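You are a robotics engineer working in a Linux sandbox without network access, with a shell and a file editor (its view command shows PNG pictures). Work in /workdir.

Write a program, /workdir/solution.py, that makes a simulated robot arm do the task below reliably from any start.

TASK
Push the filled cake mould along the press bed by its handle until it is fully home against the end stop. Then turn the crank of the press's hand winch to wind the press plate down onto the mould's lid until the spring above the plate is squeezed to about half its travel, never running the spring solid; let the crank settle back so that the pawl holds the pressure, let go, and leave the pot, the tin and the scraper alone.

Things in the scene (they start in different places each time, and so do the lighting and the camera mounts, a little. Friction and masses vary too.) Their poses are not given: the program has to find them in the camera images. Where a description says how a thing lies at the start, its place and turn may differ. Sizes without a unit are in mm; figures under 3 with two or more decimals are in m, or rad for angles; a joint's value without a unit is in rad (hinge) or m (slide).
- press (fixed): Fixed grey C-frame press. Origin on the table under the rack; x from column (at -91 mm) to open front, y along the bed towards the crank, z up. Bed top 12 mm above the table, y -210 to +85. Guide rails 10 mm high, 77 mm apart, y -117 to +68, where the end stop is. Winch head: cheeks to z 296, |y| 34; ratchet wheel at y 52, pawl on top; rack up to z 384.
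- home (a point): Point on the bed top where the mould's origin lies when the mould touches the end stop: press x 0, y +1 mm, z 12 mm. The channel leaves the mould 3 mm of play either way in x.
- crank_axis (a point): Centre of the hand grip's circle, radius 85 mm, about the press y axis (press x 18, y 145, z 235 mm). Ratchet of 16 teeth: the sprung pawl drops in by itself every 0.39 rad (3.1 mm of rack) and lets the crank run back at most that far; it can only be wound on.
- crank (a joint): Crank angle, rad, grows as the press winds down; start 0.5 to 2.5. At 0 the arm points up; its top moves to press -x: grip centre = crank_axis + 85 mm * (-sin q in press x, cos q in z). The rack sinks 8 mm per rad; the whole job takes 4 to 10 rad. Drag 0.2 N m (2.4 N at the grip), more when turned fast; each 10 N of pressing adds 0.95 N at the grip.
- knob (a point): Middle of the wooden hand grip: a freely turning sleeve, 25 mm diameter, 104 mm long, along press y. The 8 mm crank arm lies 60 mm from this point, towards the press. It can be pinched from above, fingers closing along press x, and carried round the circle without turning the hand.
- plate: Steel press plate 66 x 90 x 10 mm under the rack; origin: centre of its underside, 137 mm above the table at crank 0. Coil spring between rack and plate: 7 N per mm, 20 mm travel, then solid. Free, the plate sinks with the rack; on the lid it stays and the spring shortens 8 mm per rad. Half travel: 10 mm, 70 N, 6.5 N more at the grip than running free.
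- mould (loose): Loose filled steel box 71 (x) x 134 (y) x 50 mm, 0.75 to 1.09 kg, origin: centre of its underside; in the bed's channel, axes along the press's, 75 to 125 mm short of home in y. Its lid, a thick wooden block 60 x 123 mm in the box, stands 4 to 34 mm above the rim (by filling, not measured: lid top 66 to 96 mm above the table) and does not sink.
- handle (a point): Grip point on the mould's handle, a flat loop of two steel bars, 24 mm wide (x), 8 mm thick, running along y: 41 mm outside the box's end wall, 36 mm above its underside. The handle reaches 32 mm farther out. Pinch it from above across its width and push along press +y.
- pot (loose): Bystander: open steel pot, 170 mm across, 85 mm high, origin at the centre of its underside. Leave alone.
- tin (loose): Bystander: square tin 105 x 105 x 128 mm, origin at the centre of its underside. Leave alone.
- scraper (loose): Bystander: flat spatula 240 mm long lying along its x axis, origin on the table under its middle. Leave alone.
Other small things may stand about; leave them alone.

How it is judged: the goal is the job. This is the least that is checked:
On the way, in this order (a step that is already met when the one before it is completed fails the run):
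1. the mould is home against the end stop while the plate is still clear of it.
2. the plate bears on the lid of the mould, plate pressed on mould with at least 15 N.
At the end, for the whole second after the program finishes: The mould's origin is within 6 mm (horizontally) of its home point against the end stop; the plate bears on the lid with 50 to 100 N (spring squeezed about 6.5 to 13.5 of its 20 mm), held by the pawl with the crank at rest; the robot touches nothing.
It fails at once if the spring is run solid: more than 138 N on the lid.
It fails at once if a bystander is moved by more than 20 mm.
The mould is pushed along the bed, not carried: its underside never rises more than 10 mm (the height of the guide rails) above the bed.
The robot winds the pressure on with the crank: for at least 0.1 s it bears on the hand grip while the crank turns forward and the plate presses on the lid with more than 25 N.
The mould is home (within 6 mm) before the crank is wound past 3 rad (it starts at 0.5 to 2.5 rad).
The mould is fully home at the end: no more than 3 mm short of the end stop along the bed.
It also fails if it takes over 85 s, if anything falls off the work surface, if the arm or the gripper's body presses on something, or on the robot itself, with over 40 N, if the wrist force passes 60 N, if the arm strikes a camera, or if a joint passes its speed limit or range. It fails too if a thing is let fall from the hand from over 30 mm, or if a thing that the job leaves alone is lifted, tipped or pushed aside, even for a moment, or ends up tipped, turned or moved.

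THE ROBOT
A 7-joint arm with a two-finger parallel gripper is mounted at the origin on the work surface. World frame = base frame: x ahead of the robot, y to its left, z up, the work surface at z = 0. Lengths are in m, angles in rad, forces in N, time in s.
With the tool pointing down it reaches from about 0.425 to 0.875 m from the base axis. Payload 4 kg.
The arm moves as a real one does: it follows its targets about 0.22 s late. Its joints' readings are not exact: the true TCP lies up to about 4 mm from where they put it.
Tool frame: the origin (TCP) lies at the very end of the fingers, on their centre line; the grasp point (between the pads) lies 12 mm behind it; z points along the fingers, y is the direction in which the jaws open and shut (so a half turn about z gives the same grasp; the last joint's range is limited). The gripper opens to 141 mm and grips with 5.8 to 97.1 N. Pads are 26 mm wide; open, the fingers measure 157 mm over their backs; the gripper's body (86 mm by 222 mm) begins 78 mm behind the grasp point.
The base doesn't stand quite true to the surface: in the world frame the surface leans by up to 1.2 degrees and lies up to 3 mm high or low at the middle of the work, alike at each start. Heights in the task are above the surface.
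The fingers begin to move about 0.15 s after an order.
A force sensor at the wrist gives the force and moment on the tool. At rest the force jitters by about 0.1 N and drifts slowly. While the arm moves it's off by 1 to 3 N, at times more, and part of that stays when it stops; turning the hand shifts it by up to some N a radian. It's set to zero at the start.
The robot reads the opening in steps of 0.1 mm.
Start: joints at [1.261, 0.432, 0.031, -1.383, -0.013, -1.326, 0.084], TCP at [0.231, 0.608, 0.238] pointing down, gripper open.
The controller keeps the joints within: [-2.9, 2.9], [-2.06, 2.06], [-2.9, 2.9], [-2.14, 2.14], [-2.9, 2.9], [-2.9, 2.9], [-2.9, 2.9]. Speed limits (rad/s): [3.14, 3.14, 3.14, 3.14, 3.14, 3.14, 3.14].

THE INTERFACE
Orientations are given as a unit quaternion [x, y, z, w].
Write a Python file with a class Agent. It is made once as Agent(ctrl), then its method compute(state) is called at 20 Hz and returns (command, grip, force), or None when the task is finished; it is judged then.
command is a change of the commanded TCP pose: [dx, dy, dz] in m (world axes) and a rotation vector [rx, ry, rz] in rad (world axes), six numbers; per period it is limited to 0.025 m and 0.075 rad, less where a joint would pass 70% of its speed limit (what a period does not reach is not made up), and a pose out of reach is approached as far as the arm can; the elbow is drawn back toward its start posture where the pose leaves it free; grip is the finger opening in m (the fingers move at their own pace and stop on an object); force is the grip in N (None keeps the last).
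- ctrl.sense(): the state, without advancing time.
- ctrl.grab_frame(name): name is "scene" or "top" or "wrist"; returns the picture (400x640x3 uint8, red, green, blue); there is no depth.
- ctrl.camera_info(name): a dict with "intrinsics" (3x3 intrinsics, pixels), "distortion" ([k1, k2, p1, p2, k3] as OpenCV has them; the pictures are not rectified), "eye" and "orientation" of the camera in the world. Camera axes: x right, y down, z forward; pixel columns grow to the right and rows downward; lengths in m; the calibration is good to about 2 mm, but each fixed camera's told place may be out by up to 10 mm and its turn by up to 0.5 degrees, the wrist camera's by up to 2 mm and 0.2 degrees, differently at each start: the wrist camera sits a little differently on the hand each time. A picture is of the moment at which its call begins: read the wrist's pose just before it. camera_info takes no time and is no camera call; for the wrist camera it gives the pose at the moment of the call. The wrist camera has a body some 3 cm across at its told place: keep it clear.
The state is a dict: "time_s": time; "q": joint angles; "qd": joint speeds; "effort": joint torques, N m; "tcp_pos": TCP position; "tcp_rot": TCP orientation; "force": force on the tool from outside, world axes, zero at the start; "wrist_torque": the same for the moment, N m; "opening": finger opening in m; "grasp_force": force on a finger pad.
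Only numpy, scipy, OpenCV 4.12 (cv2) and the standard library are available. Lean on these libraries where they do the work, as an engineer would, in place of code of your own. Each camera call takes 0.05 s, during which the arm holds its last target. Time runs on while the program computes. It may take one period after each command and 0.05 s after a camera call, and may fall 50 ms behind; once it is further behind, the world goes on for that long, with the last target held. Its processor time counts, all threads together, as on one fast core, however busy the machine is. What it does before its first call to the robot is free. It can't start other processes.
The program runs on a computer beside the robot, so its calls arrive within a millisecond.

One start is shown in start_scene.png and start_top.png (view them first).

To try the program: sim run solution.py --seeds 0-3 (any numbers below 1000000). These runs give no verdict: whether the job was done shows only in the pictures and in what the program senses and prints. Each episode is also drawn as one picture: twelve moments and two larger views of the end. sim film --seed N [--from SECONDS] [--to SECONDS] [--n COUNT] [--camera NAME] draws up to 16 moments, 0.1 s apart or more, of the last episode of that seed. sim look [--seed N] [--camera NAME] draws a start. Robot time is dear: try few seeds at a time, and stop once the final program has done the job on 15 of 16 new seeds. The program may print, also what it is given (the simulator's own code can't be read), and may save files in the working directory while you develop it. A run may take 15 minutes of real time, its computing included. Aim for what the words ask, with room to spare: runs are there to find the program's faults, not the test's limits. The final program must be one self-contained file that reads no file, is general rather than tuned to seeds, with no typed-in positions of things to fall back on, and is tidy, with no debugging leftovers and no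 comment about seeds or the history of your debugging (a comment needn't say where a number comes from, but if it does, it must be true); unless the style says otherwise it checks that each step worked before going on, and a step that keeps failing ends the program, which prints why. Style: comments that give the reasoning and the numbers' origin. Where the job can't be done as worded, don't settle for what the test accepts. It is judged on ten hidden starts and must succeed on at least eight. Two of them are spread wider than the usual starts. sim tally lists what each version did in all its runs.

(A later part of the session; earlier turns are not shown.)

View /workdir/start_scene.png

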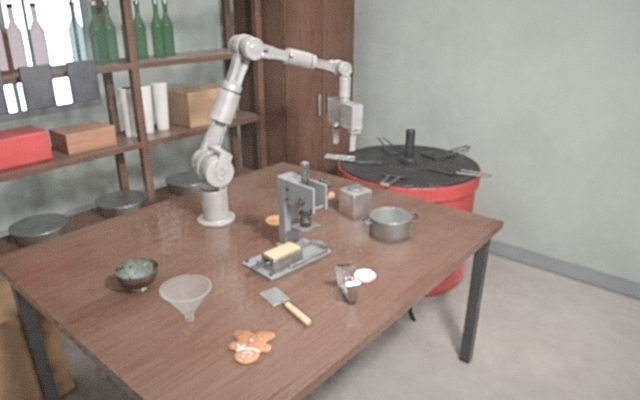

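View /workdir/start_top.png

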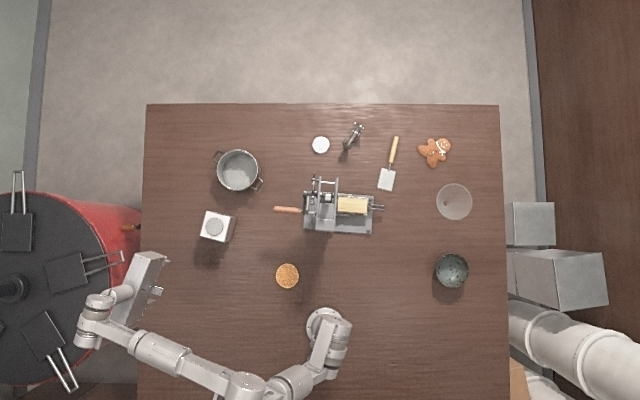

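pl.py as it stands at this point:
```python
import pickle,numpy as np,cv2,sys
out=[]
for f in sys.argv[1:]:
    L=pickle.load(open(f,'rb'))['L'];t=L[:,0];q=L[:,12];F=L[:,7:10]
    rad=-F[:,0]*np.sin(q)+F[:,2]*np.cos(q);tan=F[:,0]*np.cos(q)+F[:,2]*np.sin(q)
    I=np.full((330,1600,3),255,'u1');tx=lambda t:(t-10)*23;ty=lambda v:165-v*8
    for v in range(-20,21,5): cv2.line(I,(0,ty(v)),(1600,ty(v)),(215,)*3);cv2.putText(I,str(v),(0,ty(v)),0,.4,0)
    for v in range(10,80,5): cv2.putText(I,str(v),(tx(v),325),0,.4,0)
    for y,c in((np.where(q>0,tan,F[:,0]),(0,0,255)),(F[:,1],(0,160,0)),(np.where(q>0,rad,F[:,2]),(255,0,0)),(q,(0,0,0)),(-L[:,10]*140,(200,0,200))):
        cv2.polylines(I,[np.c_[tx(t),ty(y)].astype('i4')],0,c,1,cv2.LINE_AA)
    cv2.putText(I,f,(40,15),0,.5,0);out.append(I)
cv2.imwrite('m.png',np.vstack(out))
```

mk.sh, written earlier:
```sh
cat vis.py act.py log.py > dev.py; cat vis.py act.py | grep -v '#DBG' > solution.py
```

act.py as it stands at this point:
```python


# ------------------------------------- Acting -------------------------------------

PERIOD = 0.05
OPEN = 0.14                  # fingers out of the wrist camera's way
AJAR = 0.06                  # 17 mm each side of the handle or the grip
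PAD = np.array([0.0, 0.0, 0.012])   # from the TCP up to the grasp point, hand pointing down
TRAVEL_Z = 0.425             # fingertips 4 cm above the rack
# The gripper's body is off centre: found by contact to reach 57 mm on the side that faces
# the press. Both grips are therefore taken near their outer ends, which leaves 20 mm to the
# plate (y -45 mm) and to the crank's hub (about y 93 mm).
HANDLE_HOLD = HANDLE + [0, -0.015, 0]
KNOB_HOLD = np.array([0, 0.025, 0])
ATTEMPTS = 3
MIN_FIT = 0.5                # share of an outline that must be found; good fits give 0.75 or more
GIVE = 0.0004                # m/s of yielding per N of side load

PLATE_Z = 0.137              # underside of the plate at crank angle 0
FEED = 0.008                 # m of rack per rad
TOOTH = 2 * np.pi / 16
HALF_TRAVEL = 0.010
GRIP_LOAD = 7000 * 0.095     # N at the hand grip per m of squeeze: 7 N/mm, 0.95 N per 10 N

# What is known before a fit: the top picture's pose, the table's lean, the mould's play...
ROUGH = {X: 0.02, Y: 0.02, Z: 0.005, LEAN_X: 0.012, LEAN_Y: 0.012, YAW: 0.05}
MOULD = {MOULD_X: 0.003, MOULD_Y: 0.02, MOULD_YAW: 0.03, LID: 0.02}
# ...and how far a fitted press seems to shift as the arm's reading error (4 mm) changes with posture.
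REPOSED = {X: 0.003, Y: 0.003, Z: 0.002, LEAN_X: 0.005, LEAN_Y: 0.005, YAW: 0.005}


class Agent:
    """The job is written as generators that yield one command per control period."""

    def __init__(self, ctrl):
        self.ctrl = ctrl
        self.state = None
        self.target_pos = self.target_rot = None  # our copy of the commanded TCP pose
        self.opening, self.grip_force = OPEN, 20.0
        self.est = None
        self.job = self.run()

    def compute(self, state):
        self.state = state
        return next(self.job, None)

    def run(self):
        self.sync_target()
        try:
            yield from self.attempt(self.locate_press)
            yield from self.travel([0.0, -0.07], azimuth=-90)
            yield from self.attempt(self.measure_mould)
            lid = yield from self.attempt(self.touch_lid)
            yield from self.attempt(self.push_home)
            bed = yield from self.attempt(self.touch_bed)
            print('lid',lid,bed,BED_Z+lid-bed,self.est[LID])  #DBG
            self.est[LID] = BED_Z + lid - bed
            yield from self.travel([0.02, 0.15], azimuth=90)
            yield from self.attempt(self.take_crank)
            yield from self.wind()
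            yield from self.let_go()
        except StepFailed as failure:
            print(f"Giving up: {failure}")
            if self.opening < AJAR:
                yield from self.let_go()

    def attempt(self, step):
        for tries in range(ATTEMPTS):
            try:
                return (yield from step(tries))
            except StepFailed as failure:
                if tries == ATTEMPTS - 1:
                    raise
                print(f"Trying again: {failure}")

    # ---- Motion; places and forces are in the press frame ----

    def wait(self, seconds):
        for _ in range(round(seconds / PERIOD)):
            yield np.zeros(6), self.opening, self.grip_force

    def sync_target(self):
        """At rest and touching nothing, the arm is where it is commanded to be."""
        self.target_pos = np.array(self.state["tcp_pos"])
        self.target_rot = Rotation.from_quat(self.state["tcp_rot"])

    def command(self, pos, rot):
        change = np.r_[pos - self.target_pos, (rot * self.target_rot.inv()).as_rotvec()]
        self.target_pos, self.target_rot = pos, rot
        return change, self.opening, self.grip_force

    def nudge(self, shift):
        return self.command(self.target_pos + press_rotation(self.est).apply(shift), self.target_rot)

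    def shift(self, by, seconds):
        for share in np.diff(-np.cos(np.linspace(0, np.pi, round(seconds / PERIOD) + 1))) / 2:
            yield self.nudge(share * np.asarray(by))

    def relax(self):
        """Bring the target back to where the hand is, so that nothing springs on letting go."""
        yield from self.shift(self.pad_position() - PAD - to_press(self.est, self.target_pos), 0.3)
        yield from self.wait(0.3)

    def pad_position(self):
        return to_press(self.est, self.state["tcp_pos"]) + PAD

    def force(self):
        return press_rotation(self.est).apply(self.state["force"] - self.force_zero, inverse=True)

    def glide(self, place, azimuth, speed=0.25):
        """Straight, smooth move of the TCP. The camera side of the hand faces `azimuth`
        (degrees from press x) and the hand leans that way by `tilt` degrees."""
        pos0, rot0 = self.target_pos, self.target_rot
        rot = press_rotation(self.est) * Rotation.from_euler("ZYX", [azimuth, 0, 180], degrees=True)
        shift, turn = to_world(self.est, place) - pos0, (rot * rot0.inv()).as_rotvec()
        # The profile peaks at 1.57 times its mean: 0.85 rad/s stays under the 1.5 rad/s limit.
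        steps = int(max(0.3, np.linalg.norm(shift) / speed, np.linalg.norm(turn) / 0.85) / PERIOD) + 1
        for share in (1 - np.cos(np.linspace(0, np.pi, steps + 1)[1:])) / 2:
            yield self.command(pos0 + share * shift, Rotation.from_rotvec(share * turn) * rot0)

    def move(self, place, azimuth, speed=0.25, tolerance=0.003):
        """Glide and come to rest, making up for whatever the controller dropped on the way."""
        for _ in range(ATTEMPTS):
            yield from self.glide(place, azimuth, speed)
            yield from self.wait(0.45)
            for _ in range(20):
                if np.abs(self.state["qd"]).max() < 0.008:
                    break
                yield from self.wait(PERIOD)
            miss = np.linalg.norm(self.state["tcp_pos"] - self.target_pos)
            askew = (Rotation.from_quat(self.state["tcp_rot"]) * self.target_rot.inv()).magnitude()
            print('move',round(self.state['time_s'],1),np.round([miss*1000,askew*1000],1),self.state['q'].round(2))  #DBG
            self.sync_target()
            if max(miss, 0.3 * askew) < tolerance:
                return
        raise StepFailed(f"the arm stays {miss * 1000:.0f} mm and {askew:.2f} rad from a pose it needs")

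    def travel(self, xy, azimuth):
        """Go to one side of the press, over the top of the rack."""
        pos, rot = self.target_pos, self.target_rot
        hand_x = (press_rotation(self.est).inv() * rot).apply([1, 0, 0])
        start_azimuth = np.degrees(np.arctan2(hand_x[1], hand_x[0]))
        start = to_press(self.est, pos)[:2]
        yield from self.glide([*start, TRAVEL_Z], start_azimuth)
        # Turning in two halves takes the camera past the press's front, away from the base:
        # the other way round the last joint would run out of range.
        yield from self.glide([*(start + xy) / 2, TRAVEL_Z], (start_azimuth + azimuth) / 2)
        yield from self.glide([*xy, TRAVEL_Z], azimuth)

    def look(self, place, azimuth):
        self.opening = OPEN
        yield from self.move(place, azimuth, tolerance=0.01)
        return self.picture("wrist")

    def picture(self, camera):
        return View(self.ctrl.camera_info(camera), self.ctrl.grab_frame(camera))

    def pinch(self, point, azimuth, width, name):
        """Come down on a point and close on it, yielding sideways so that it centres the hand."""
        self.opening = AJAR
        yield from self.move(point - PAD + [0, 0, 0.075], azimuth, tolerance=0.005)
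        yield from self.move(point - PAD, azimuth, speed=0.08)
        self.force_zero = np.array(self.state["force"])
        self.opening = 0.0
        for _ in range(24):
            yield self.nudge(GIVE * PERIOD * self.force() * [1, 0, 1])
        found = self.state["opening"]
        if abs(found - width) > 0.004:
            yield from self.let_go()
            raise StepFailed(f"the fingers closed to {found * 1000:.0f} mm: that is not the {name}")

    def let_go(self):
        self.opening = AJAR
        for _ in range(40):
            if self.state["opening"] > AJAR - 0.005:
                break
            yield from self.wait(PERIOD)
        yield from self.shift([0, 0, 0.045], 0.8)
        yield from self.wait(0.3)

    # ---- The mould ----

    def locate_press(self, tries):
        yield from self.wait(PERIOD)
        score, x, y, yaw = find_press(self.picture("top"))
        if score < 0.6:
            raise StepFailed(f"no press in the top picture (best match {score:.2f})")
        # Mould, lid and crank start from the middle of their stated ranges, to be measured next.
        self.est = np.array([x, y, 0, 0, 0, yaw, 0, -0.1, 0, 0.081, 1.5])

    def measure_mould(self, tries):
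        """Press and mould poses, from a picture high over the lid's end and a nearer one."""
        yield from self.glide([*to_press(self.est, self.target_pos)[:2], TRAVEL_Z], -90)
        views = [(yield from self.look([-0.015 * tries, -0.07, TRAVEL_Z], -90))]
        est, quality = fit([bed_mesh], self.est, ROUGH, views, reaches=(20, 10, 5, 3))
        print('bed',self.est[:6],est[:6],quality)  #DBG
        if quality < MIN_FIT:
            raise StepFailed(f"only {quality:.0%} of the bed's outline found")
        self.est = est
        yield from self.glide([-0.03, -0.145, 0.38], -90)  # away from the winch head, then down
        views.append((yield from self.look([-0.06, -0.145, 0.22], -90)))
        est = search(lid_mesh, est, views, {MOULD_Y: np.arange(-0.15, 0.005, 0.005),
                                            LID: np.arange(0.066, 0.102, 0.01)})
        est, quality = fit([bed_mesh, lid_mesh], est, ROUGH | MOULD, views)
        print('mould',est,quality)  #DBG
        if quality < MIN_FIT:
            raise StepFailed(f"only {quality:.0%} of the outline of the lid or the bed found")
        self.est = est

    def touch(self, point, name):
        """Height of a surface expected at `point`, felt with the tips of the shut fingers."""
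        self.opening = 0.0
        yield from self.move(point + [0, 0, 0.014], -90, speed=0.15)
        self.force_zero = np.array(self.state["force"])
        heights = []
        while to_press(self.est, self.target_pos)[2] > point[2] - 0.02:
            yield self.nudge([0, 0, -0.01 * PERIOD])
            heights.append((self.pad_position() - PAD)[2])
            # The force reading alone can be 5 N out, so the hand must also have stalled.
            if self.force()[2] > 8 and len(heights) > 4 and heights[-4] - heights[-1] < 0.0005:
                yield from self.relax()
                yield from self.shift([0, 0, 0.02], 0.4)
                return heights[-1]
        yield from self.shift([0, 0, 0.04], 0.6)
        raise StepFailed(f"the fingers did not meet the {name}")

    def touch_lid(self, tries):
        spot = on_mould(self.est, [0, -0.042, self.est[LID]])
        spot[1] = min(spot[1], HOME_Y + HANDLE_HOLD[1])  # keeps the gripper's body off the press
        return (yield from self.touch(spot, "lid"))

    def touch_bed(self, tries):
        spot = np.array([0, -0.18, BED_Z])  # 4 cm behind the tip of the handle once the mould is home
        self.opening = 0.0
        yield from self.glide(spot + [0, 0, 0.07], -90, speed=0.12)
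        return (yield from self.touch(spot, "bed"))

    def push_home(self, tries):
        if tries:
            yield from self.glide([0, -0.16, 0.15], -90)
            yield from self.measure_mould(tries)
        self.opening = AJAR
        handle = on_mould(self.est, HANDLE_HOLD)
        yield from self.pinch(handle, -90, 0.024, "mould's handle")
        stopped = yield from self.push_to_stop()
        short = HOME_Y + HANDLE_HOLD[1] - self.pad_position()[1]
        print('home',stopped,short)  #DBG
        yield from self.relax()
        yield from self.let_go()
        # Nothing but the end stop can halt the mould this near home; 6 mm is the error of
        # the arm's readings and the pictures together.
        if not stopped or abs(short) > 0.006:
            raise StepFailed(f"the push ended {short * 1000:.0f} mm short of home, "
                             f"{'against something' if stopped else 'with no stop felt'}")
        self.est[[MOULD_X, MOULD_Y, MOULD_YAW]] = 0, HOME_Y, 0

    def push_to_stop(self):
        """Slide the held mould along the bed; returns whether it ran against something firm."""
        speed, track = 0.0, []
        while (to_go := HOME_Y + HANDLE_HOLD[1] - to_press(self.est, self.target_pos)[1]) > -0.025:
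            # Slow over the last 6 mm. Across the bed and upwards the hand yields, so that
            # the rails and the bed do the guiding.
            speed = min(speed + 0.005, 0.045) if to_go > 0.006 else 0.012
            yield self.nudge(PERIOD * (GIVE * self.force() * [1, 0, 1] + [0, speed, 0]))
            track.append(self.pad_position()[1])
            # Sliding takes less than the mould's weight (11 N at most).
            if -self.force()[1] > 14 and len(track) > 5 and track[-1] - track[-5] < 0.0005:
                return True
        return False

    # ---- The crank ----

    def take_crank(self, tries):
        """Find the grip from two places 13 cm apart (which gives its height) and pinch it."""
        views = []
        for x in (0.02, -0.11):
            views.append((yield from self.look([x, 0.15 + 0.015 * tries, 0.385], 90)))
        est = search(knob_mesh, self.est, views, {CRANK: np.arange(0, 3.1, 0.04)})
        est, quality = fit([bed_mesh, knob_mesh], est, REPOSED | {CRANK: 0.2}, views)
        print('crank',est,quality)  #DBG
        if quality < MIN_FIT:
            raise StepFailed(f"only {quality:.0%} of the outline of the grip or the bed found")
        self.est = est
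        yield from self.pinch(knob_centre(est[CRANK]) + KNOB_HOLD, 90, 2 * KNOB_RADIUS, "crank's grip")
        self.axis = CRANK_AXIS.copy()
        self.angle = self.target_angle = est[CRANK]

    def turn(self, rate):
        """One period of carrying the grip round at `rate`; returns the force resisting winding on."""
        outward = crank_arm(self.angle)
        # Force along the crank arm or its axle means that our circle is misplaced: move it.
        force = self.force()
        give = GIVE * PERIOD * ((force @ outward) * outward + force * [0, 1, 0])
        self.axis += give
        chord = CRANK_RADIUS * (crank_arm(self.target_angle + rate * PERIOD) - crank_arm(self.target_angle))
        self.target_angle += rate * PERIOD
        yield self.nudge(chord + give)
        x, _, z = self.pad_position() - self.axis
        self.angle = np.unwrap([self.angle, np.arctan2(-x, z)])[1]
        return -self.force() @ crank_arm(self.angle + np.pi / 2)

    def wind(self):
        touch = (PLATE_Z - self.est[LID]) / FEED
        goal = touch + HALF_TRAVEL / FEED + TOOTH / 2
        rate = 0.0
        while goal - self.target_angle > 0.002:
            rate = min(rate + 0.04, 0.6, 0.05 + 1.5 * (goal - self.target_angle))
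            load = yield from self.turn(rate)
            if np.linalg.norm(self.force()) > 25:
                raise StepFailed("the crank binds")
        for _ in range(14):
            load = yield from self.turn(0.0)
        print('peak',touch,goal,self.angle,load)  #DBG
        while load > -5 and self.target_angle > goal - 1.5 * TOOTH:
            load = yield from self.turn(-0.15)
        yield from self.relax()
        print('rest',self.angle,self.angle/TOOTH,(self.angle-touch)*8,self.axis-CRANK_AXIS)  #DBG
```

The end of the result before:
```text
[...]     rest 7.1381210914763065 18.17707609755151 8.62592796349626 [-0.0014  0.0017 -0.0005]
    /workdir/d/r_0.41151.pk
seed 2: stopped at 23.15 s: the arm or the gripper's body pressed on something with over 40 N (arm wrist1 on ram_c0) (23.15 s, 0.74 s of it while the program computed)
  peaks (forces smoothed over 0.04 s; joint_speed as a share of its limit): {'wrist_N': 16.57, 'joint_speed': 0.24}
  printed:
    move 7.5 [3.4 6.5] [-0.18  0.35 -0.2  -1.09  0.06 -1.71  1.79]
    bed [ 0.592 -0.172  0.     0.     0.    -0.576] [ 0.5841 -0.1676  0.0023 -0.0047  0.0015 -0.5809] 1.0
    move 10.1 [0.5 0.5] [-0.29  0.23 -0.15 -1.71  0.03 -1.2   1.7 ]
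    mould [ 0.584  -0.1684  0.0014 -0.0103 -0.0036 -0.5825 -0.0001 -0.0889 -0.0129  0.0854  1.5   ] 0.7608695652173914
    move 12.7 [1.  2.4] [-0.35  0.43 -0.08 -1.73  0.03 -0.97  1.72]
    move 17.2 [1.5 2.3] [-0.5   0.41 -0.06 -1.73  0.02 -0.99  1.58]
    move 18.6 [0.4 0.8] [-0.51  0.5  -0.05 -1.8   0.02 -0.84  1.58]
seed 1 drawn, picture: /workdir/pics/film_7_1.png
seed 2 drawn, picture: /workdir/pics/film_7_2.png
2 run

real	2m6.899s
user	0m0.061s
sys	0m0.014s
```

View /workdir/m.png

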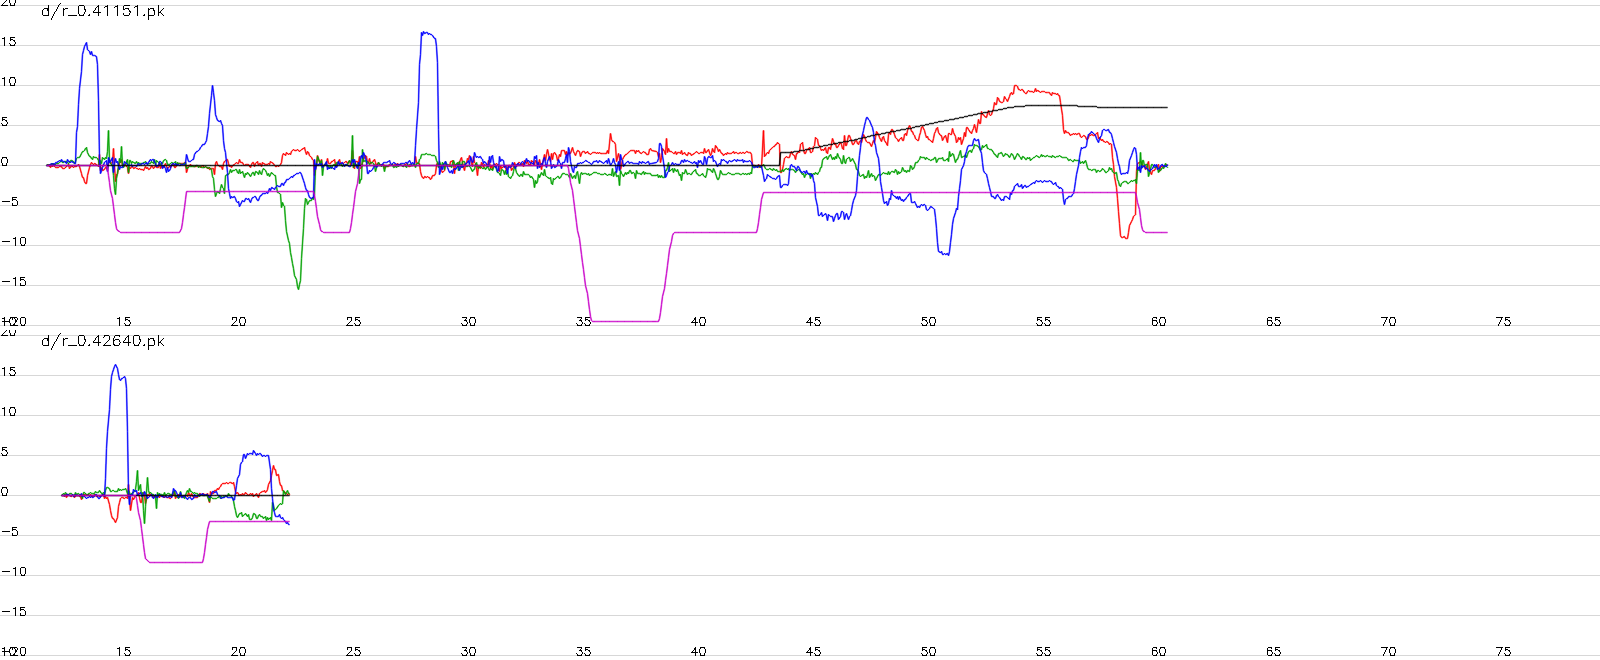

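```bash
cd /workdir; sim film --seed 2 --from 22.9 --to 23.1 --n 2 --camera top; sim film --seed 2 --from 22.9 --to 23.1 --n 2 --camera scene; sim film --seed 1 --from 46.4 --to 46.9 --n 2 --camera scene; python3 -c "
import cv2,numpy as np
I=[cv2.imread('pics/part_%s.png'%s) for s in('3_2','4_2','5_1')];print([i.shape for i in I])
O=[]
for i,(x,y) in zip(I,((.4,.35),(.3,.1),(.3,.1))):
  h=i.shape[0];w=h*4//3;O.append(cv2.resize(i[int(y*h):int((y+.6)*h),int(x*w):int((x+.35)*w)],(560,720),interpolation=cv2.INTER_CUBIC))
cv2.imwrite('m.png',np.hstack(O))"
```

View /workdir/m.png

```text
picture: /workdir/pics/part_3_2.png
picture: /workdir/pics/part_4_2.png
picture: /workdir/pics/part_5_1.png
[(450, 1200, 3), (450, 1200, 3), (450, 1200, 3)]
```

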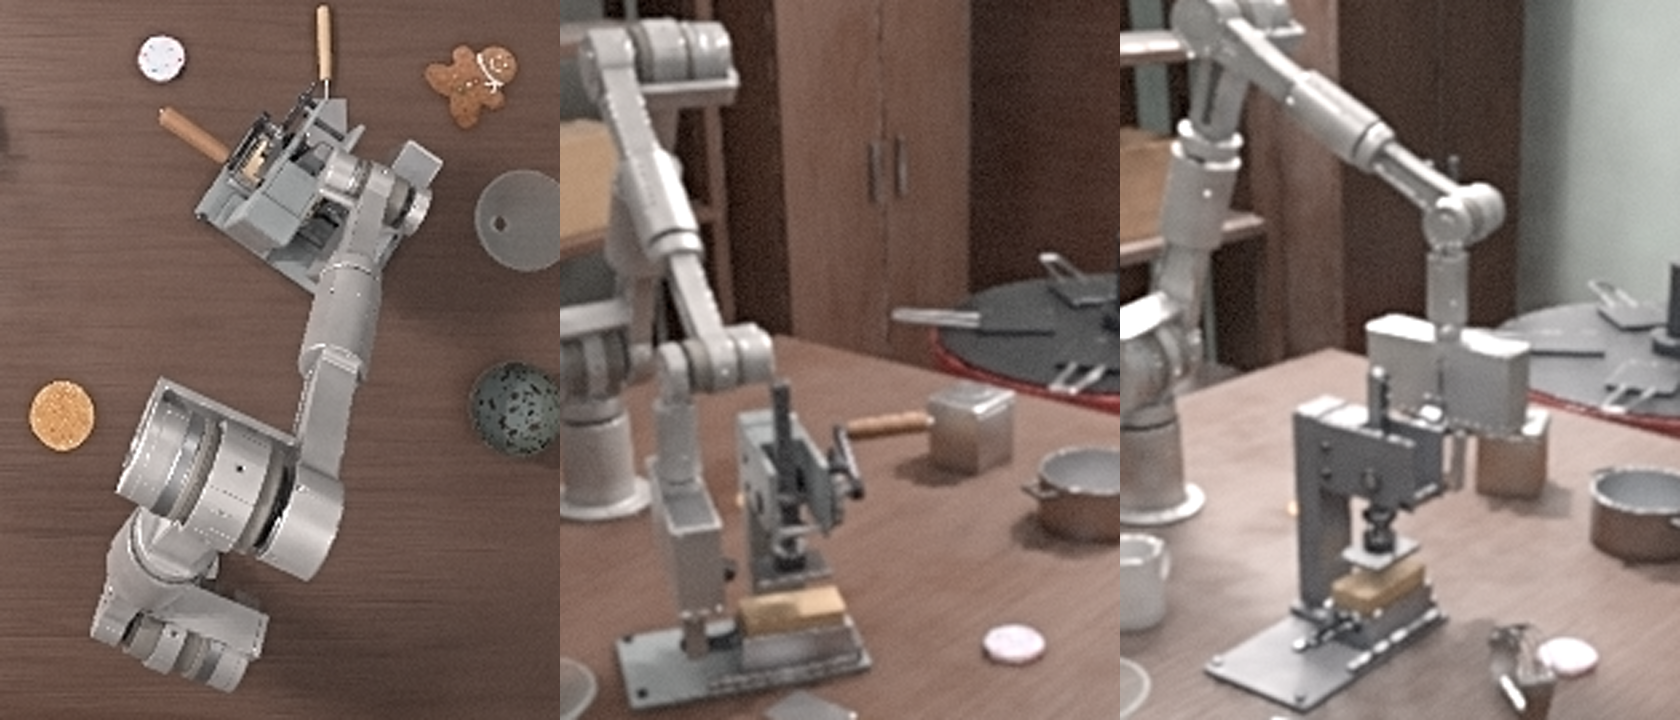

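```bash
cd /workdir; python3 - <<'E'
s=open('act.py').read()
def rep(a,b):
    global s
    assert a in s,a
    s=s.replace(a,b)
rep("PAD = np.array([0.0, 0.0, 0.012])   # from the TCP up to the grasp point, hand pointing down","PAD = np.array([0, 0, -0.012])  # the grasp point in the tool frame")
rep("ATTEMPTS = 3\n",'''# The wrist's motor sticks out about 11 cm (judged from pictures), level with the rack's top when
# the hand is down at the bed. Leaning 14 degrees away from the press moves it some 9 cm clear.
LEAN = 14
ATTEMPTS = 3
''')
a=s.index("    def relax");b=s.index("    def force(")
s=s[:a]+'''    def relax(self):
        """Bring the target back to where the hand is, so that nothing springs on letting go."""
        yield from self.shift(self.pad_position() - self.pad_target(), 0.3)
        yield from self.wait(0.2)

    def pad_position(self):
        return to_press(self.est, self.state["tcp_pos"] + Rotation.from_quat(self.state["tcp_rot"]).apply(PAD))

    def pad_target(self):
        return to_press(self.est, self.target_pos + self.target_rot.apply(PAD))

'''+s[b:]
rep("def glide(self, place, azimuth,","def glide(self, place, azimuth, tilt=0,")
rep("def move(self, place, azimuth,","def move(self, place, azimuth, tilt=0,")
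rep("azimuth, 0, 180","azimuth, tilt, 180")
rep("move of the TCP. The","move of the grasp point. The")
rep("shift, turn = to_world(self.est, place) - pos0, (rot * rot0.inv()).as_rotvec()","shift = to_world(self.est, place) - rot.apply(PAD) - pos0\n        turn = (rot * rot0.inv()).as_rotvec()")
rep("self.glide(place, azimuth, speed)","self.glide(place, azimuth, tilt, speed)")
rep("TRAVEL_Z = 0.425             # fingertips","TRAVEL_Z = 0.437             # grasp point height that puts the fingertips")
rep('''        pos, rot = self.target_pos, self.target_rot
        hand_x = (press_rotation(self.est).inv() * rot)''','''        hand_x = (press_rotation(self.est).inv() * self.target_rot)''')
rep("to_press(self.est, pos)[:2]","self.pad_target()[:2]")
s=s.replace("to_press(self.est, self.target_pos)","self.pad_target()")
rep("def pinch(self, point, azimuth,","def pinch(self, point, azimuth, tilt,")
rep("point - PAD + [0, 0, 0.075], azimuth, tolerance=0.005","point + [0, 0, 0.075], azimuth, tilt, tolerance=0.005")
rep("point - PAD, azimuth, speed=0.08","point, azimuth, tilt, speed=0.09")
rep("pinch(handle, -90,","pinch(handle, -90, LEAN,")
rep("KNOB_HOLD, 90,","KNOB_HOLD, 90, 0,")
rep("0.38], -90","0.39], -90");rep("0.22], -90","0.23], -90");rep("0.385], 90","0.395], 90")
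rep("point + [0, 0, 0.014], -90, speed=0.15)","point + [0, 0, 0.027], -90, LEAN, speed=0.18)  # tips 12 mm above it")
rep("> point[2] - 0.02:","> point[2] - 0.005:")
rep("(self.pad_position() - PAD)[2]","self.pad_position()[2]")
rep("spot + [0, 0, 0.07], -90, speed=0.12","spot + [0, 0, 0.08], -90, LEAN, speed=0.12")
rep('''        spot = on_mould(self.est, [0, -0.042, self.est[LID]])
        spot[1] = min(spot[1], HOME_Y + HANDLE_HOLD[1])  # keeps the gripper's body off the press
''','''        spot = on_mould(self.est, [0, -0.035, self.est[LID]])  # the end that is away from the press
''')
rep("tolerance=0.003","tolerance=0.004")
rep("[0, -0.16, 0.15]","[0, -0.16, 0.16]")
a=s.index("    def wind")
s=s[:a]+'''    def wind_on(self, goal, touch):
        """Turn the crank forward to the angle `goal`; the plate meets the lid at `touch`."""
        rate, loads = 0.0, []
        while self.angle < goal:
            # Slowing in proportion keeps the run-on from the arm's 0.22 s lag near 0.03 rad.
            rate = min(rate + 0.05, 0.7, 0.1 + 1.5 * (goal - self.angle))
            loads.append((yield from self.turn(rate)))
            if self.angle < touch:
                self.free_loads.append(loads[-1])
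            # A second opinion on the squeeze, from the effort beyond the crank's free drag.
            felt = (np.mean(loads[-8:]) - np.median(self.free_loads)) / GRIP_LOAD
            if felt > 0.017:
                raise StepFailed("the crank is so heavy that the spring may be near solid")
        print('peak',touch,goal,self.angle,'geo',(self.angle-touch)*8,'felt',felt*1000,np.median(self.free_loads))  #DBG
        if felt < 0.004:
            raise StepFailed("the crank still runs light: the plate is not pressing on the lid")

    def settle_back(self):
        """Let the spring drive the crank back against the hand until the pawl takes the load."""
        start, angles = self.angle, []
        while self.angle > start - 1.5 * TOOTH:
            load = yield from self.turn(-0.15)
            angles.append(self.angle)
            if load < -1 and len(angles) > 4 and angles[-4] - angles[-1] < 0.01:
                yield from self.relax()
                return
        raise StepFailed("the pawl does not hold the crank")

    def wind(self):
        """Leave the crank on the ratchet tooth nearest to half the spring's travel."""
        touch = (PLATE_Z - self.est[LID]) / FEED
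        ideal = touch + HALF_TRAVEL / FEED
        # Where the teeth lie is unknown, but from half a tooth beyond the ideal angle the
        # crank settles within half a tooth (1.6 mm, 11 N) of it.
        goal = ideal + TOOTH / 2
        for _ in range(ATTEMPTS):
            yield from self.wind_on(goal, touch)
            yield from self.settle_back()
            squeeze = (self.angle - touch) * FEED
            print('rest',self.angle,self.angle/TOOTH,squeeze*1000,self.axis-CRANK_AXIS)  #DBG
            if self.angle > ideal - 0.6 * TOOTH:
                return squeeze
            goal = self.angle + 1.4 * TOOTH  # the pawl just missed a tooth: go well past that one
        raise StepFailed(f"the pawl holds only {squeeze * 1000:.1f} mm of squeeze")
'''
rep('''        return -self.force() @ crank_arm''','''        if np.linalg.norm(self.force()) > 30:
            raise StepFailed("the crank binds")
        if self.state["opening"] < KNOB_RADIUS:
            raise StepFailed("the grip slipped out of the fingers")
        return -self.force() @ crank_arm''')
rep('''            yield from self.wind()
            yield from self.let_go()
''','''            squeeze = yield from self.wind()
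            yield from self.let_go()
            print(f"Done: mould home, pawl holding about {squeeze * 1000:.1f} mm of squeeze")
''')
rep("        self.est = None\n","""        self.force_zero = np.zeros(3)
        self.est = None
        self.axis = self.angle = self.target_angle = None  # the crank's circle, as the hand finds it
        self.free_loads = [FREE_DRAG]
""")
rep("GRIP_LOAD =","FREE_DRAG = 2.4              # N at the hand grip\nGRIP_LOAD =")
open('act.py','w').write(s)
E
sh mk.sh; rm d/r_*; time sim run dev.py --seeds 2,3,7,14; python3 pl.py d/r_*
```

View /workdir/m.png

```text
seed 2: ran (60.78 s, 0.83 s of it while the program computed)
  peaks (forces smoothed over 0.04 s; joint_speed as a share of its limit): {'wrist_N': 16.76, 'joint_speed': 0.34}
  printed:
    move 7.5 [3.4 6.5] [-0.18  0.35 -0.2  -1.09  0.06 -1.71  1.79]
    bed [ 0.592 -0.172  0.     0.     0.    -0.576] [ 0.5841 -0.1677  0.0022 -0.0051  0.0017 -0.5811] 1.0
    move 10.1 [0.5 0.5] [-0.29  0.23 -0.15 -1.71  0.03 -1.2   1.7 ]
    mould [ 0.584  -0.1685  0.0014 -0.0104 -0.0047 -0.5831 -0.0001 -0.0888 -0.0182  0.0858  1.5   ] 0.75
    move 12.5 [0.6 1.5] [-0.54  0.43 -0.01 -1.72  0.29 -0.99  1.44]
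    move 17.2 [0.8 0.7] [-0.72  0.42  0.02 -1.7   0.26 -1.05  1.32]
    move 18.5 [0.7 1. ] [-0.73  0.51  0.04 -1.76  0.28 -0.9   1.28]
    home True -0.00017381547749267812
    move 26.6 [1.6 3.7] [-0.69  0.52  0.05 -1.78  0.28 -0.87  1.33]
    lid 0.09731752181772085 0.02642425346525798 0.08289326835246287 0.08576370109019185
    move 36.2 [1.5 4.1] [-0.15  0.45  0.26 -1.03 -0.12 -1.67 -0.91]
    move 38.3 [3.5 6.5] [ 0.03  0.23  0.12 -1.34 -0.04 -1.57 -0.83]
    crank [ 0.5827 -0.1732  0.0009 -0.0081 -0.0047 -0.5873  0.      0.001   0.      0.0829  1.065 ] 0.8
    move 40.2 [1.8 4.1] [ 0.03  0.35  0.08 -1.27 -0.04 -1.52 -0.88]
    move 42.5 [1.9 3.3] [ 0.06  0.38  0.04 -1.41 -0.02 -1.35 -0.89]
    peak 6.763341455942142 8.209690996791505 8.211338035726982 geo 11.583972638278716 felt 9.955254795272483 2.9591974026762413
    rest 7.981678598448078 20.325177649820844 9.746697140047488 [ 0.0033 -0.0022 -0.0001]
    Done: mould home, pawl holding about 9.7 mm of squeeze
    /workdir/d/r_0.42640.pk
seed 3: ran (60.2 s, 1.0 s of it while the program computed)
  peaks (forces smoothed over 0.04 s; joint_speed as a share of its limit): {'wrist_N': 28.79, 'joint_speed': 0.35}
  printed:
    move 7.4 [3.4 6.5] [-0.27  0.45 -0.14 -0.94  0.06 -1.75  1.18]
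    bed [ 0.592 -0.202  0.     0.     0.     0.   ] [ 0.5914 -0.1808  0.0031 -0.0039  0.0011  0.035 ] 1.0
    move 10.0 [1.  1.1] [-0.42  0.42 -0.08 -1.45  0.03 -1.27  1.04]
    mould [ 0.5912 -0.1811  0.0027 -0.0078 -0.009   0.0354 -0.0013 -0.1038 -0.009   0.0793  1.5   ] 0.7786885245901639
    move 12.5 [1.3 3.9] [-0.58  0.65  0.09 -1.36  0.16 -1.26  0.97]
    move 17.2 [2.7 4.3] [-0.71  0.73  0.16 -1.17  0.1  -1.38  0.92]
    move 18.5 [3.  4.1] [-0.72  0.79  0.16 -1.24  0.09 -1.25  0.91]
    home True 0.002057375560807262
    move 27.0 [2.4 3.3] [-0.66  0.75  0.14 -1.34  0.11 -1.18  0.94]
    lid 0.09132670680907141 0.025709237346678196 0.07761746946239322 0.07930656127885373
    move 36.6 [3. 4.] [-0.12  0.27  0.22 -1.27 -0.07 -1.59 -1.51]
    move 38.6 [0.6 0.2] [-0.01  0.04  0.06 -1.56 -0.01 -1.54 -1.56]
    crank [ 0.5909 -0.1841  0.0034 -0.0065 -0.0073  0.0317  0.      0.001   0.      0.0776  1.995 ] 0.7954545454545454
    move 40.8 [1.4 3.6] [ 0.06  0.18  0.01 -1.67 -0.01 -1.29 -1.53]
    move 43.1 [0.7 2. ] [ 0.1   0.24 -0.03 -1.77  0.   -1.12 -1.54]
    peak 7.42281631720085 8.869165858050211 8.871408397800213 geo 11.588736644794906 felt 10.45100200980493 3.0324244478040336
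    rest 8.74376334321296 22.265810516768948 10.567576208096881 [0.0024 0.0012 0.0009]
    Done: mould home, pawl holding about 10.6 mm of squeeze
    /workdir/d/r_0.43896.pk
seed 7: ran (58.28 s, 0.88 s of it while the program computed)
  peaks (forces smoothed over 0.04 s; joint_speed as a share of its limit): {'wrist_N': 21.09, 'joint_speed': 0.34}
  printed:
    move 6.8 [3.4 6.5] [ 0.09  0.45 -0.12 -0.93  0.04 -1.76  1.57]
    bed [0.652 0.038 0.    0.    0.    0.   ] [ 0.6536  0.0452  0.0018 -0.0038  0.0001 -0.0112] 1.0
    move 9.4 [0.9 1.1] [-0.02  0.37 -0.08 -1.53  0.03 -1.25  1.47]
    mould [ 0.6536  0.0446  0.001  -0.0037  0.0003 -0.0117 -0.0011 -0.0818  0.0158  0.0779  1.5   ] 0.8636363636363636
    move 11.9 [0.1 0.5] [-0.21  0.57  0.07 -1.5   0.22 -1.11  1.33]
    move 15.8 [3.9 3.7] [-0.35  0.59  0.11 -1.41  0.19 -1.2   1.24]
    move 17.1 [3.6 3.4] [-0.37  0.67  0.11 -1.47  0.18 -1.07  1.22]
    home True 0.0035325325607696856
    move 24.9 [0.2 2.2] [-0.34  0.67  0.12 -1.51  0.19 -1.04  1.24]
    lid 0.08927744989844277 0.02661076998452809 0.07466667991391468 0.07788142983781286
    move 34.4 [0.5 2.3] [ 0.2   0.49  0.29 -0.96 -0.14 -1.7  -1.12]
    move 36.5 [4.7 8.4] [ 0.33  0.24  0.13 -1.31 -0.04 -1.59 -1.1 ]
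    crank [ 0.6539  0.0411  0.0013 -0.0022  0.0009 -0.0136  0.      0.001   0.      0.0747  2.0805] 0.6413043478260869
    move 38.7 [4.9 9.5] [ 0.37  0.4   0.07 -1.4  -0.03 -1.36 -1.12]
    move 40.9 [0.7 1.2] [ 0.39  0.44  0.03 -1.5  -0.02 -1.2  -1.13]
    peak 7.791665010760666 9.238014551610028 9.241781986257262 geo 11.600935803972767 felt 11.501019307207722 2.9970015158322956
    rest 9.147939586788468 23.29503686949464 10.850196608222411 [ 0.002  -0.0022  0.0079]
    Done: mould home, pawl holding about 10.9 mm of squeeze
    /workdir/d/r_0.40738.pk
seed 14: ran (58.14 s, 0.84 s of it while the program computed)
  peaks (forces smoothed over 0.04 s; joint_speed as a share of its limit): {'wrist_N': 22.98, 'joint_speed': 0.34}
  printed:
    move 7.6 [3.4 6.4] [-0.1  -0.01 -0.29 -1.5  -0.01 -1.65  1.81]
    bed [ 0.406  -0.154   0.      0.      0.     -0.6283] [ 0.4142 -0.1597  0.001  -0.0033  0.0022 -0.6377] 1.0
    move 9.3 [0.7 0.6] [-0.24 -0.05 -0.31 -2.01 -0.02 -1.17  1.67]
    mould [ 0.4139 -0.1596 -0.0005 -0.0104  0.004  -0.6364 -0.002  -0.0791  0.0108  0.0763  1.5   ] 0.8901098901098901
    move 11.0 [1.6 2.2] [-0.44  0.26 -0.31 -2.03  0.4  -0.92  1.21]
    move 15.2 [1.6 1.1] [-0.63  0.28 -0.32 -1.95  0.37 -1.03  1.06]
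    move 16.5 [0.4 0.5] [-0.68  0.39 -0.28 -2.02  0.44 -0.86  0.96]
    home True 9.358735652381656e-05
    move 24.3 [0.2 0.4] [-0.63  0.4  -0.28 -2.04  0.46 -0.83  0.98]
    lid 0.09120549713063945 0.02642961085632094 0.07677588627431851 0.07629986791585987
    move 33.8 [1.3 2. ] [-0.05  0.14  0.07 -1.45 -0.02 -1.56 -0.91]
    move 35.8 [0.9 2.3] [ 0.17 -0.06  0.03 -1.66 -0.01 -1.55 -0.74]
    crank [ 0.4112 -0.1637  0.0004 -0.0075  0.0046 -0.6398  0.      0.001   0.      0.0768  1.982 ] 0.8444444444444444
    move 38.0 [0.5 1.8] [ 0.17  0.09 -0.04 -1.78 -0.   -1.28 -0.8 ]
    move 40.1 [0.4 0.7] [ 0.2   0.15 -0.07 -1.9   0.   -1.1  -0.81]
    peak 7.528014215710187 8.974363756559548 8.978286577462654 geo 11.602178894019737 felt 10.629238054201888 3.1514508537034738
    rest 8.74682394467381 22.273604274390205 9.750477831708984 [ 0.0017 -0.0038  0.0064]
    Done: mould home, pawl holding about 9.8 mm of squeeze
    /workdir/d/r_0.44416.pk
seed 2 drawn, picture: /workdir/pics/film_11_2.png
seed 3 drawn, picture: /workdir/pics/film_11_3.png
seed 7 drawn, picture: /workdir/pics/film_11_7.png
seed 14 drawn, picture: /workdir/pics/film_11_14.png
4 run

real	2m0.185s
user	0m0.055s
sys	0m0.020s
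```

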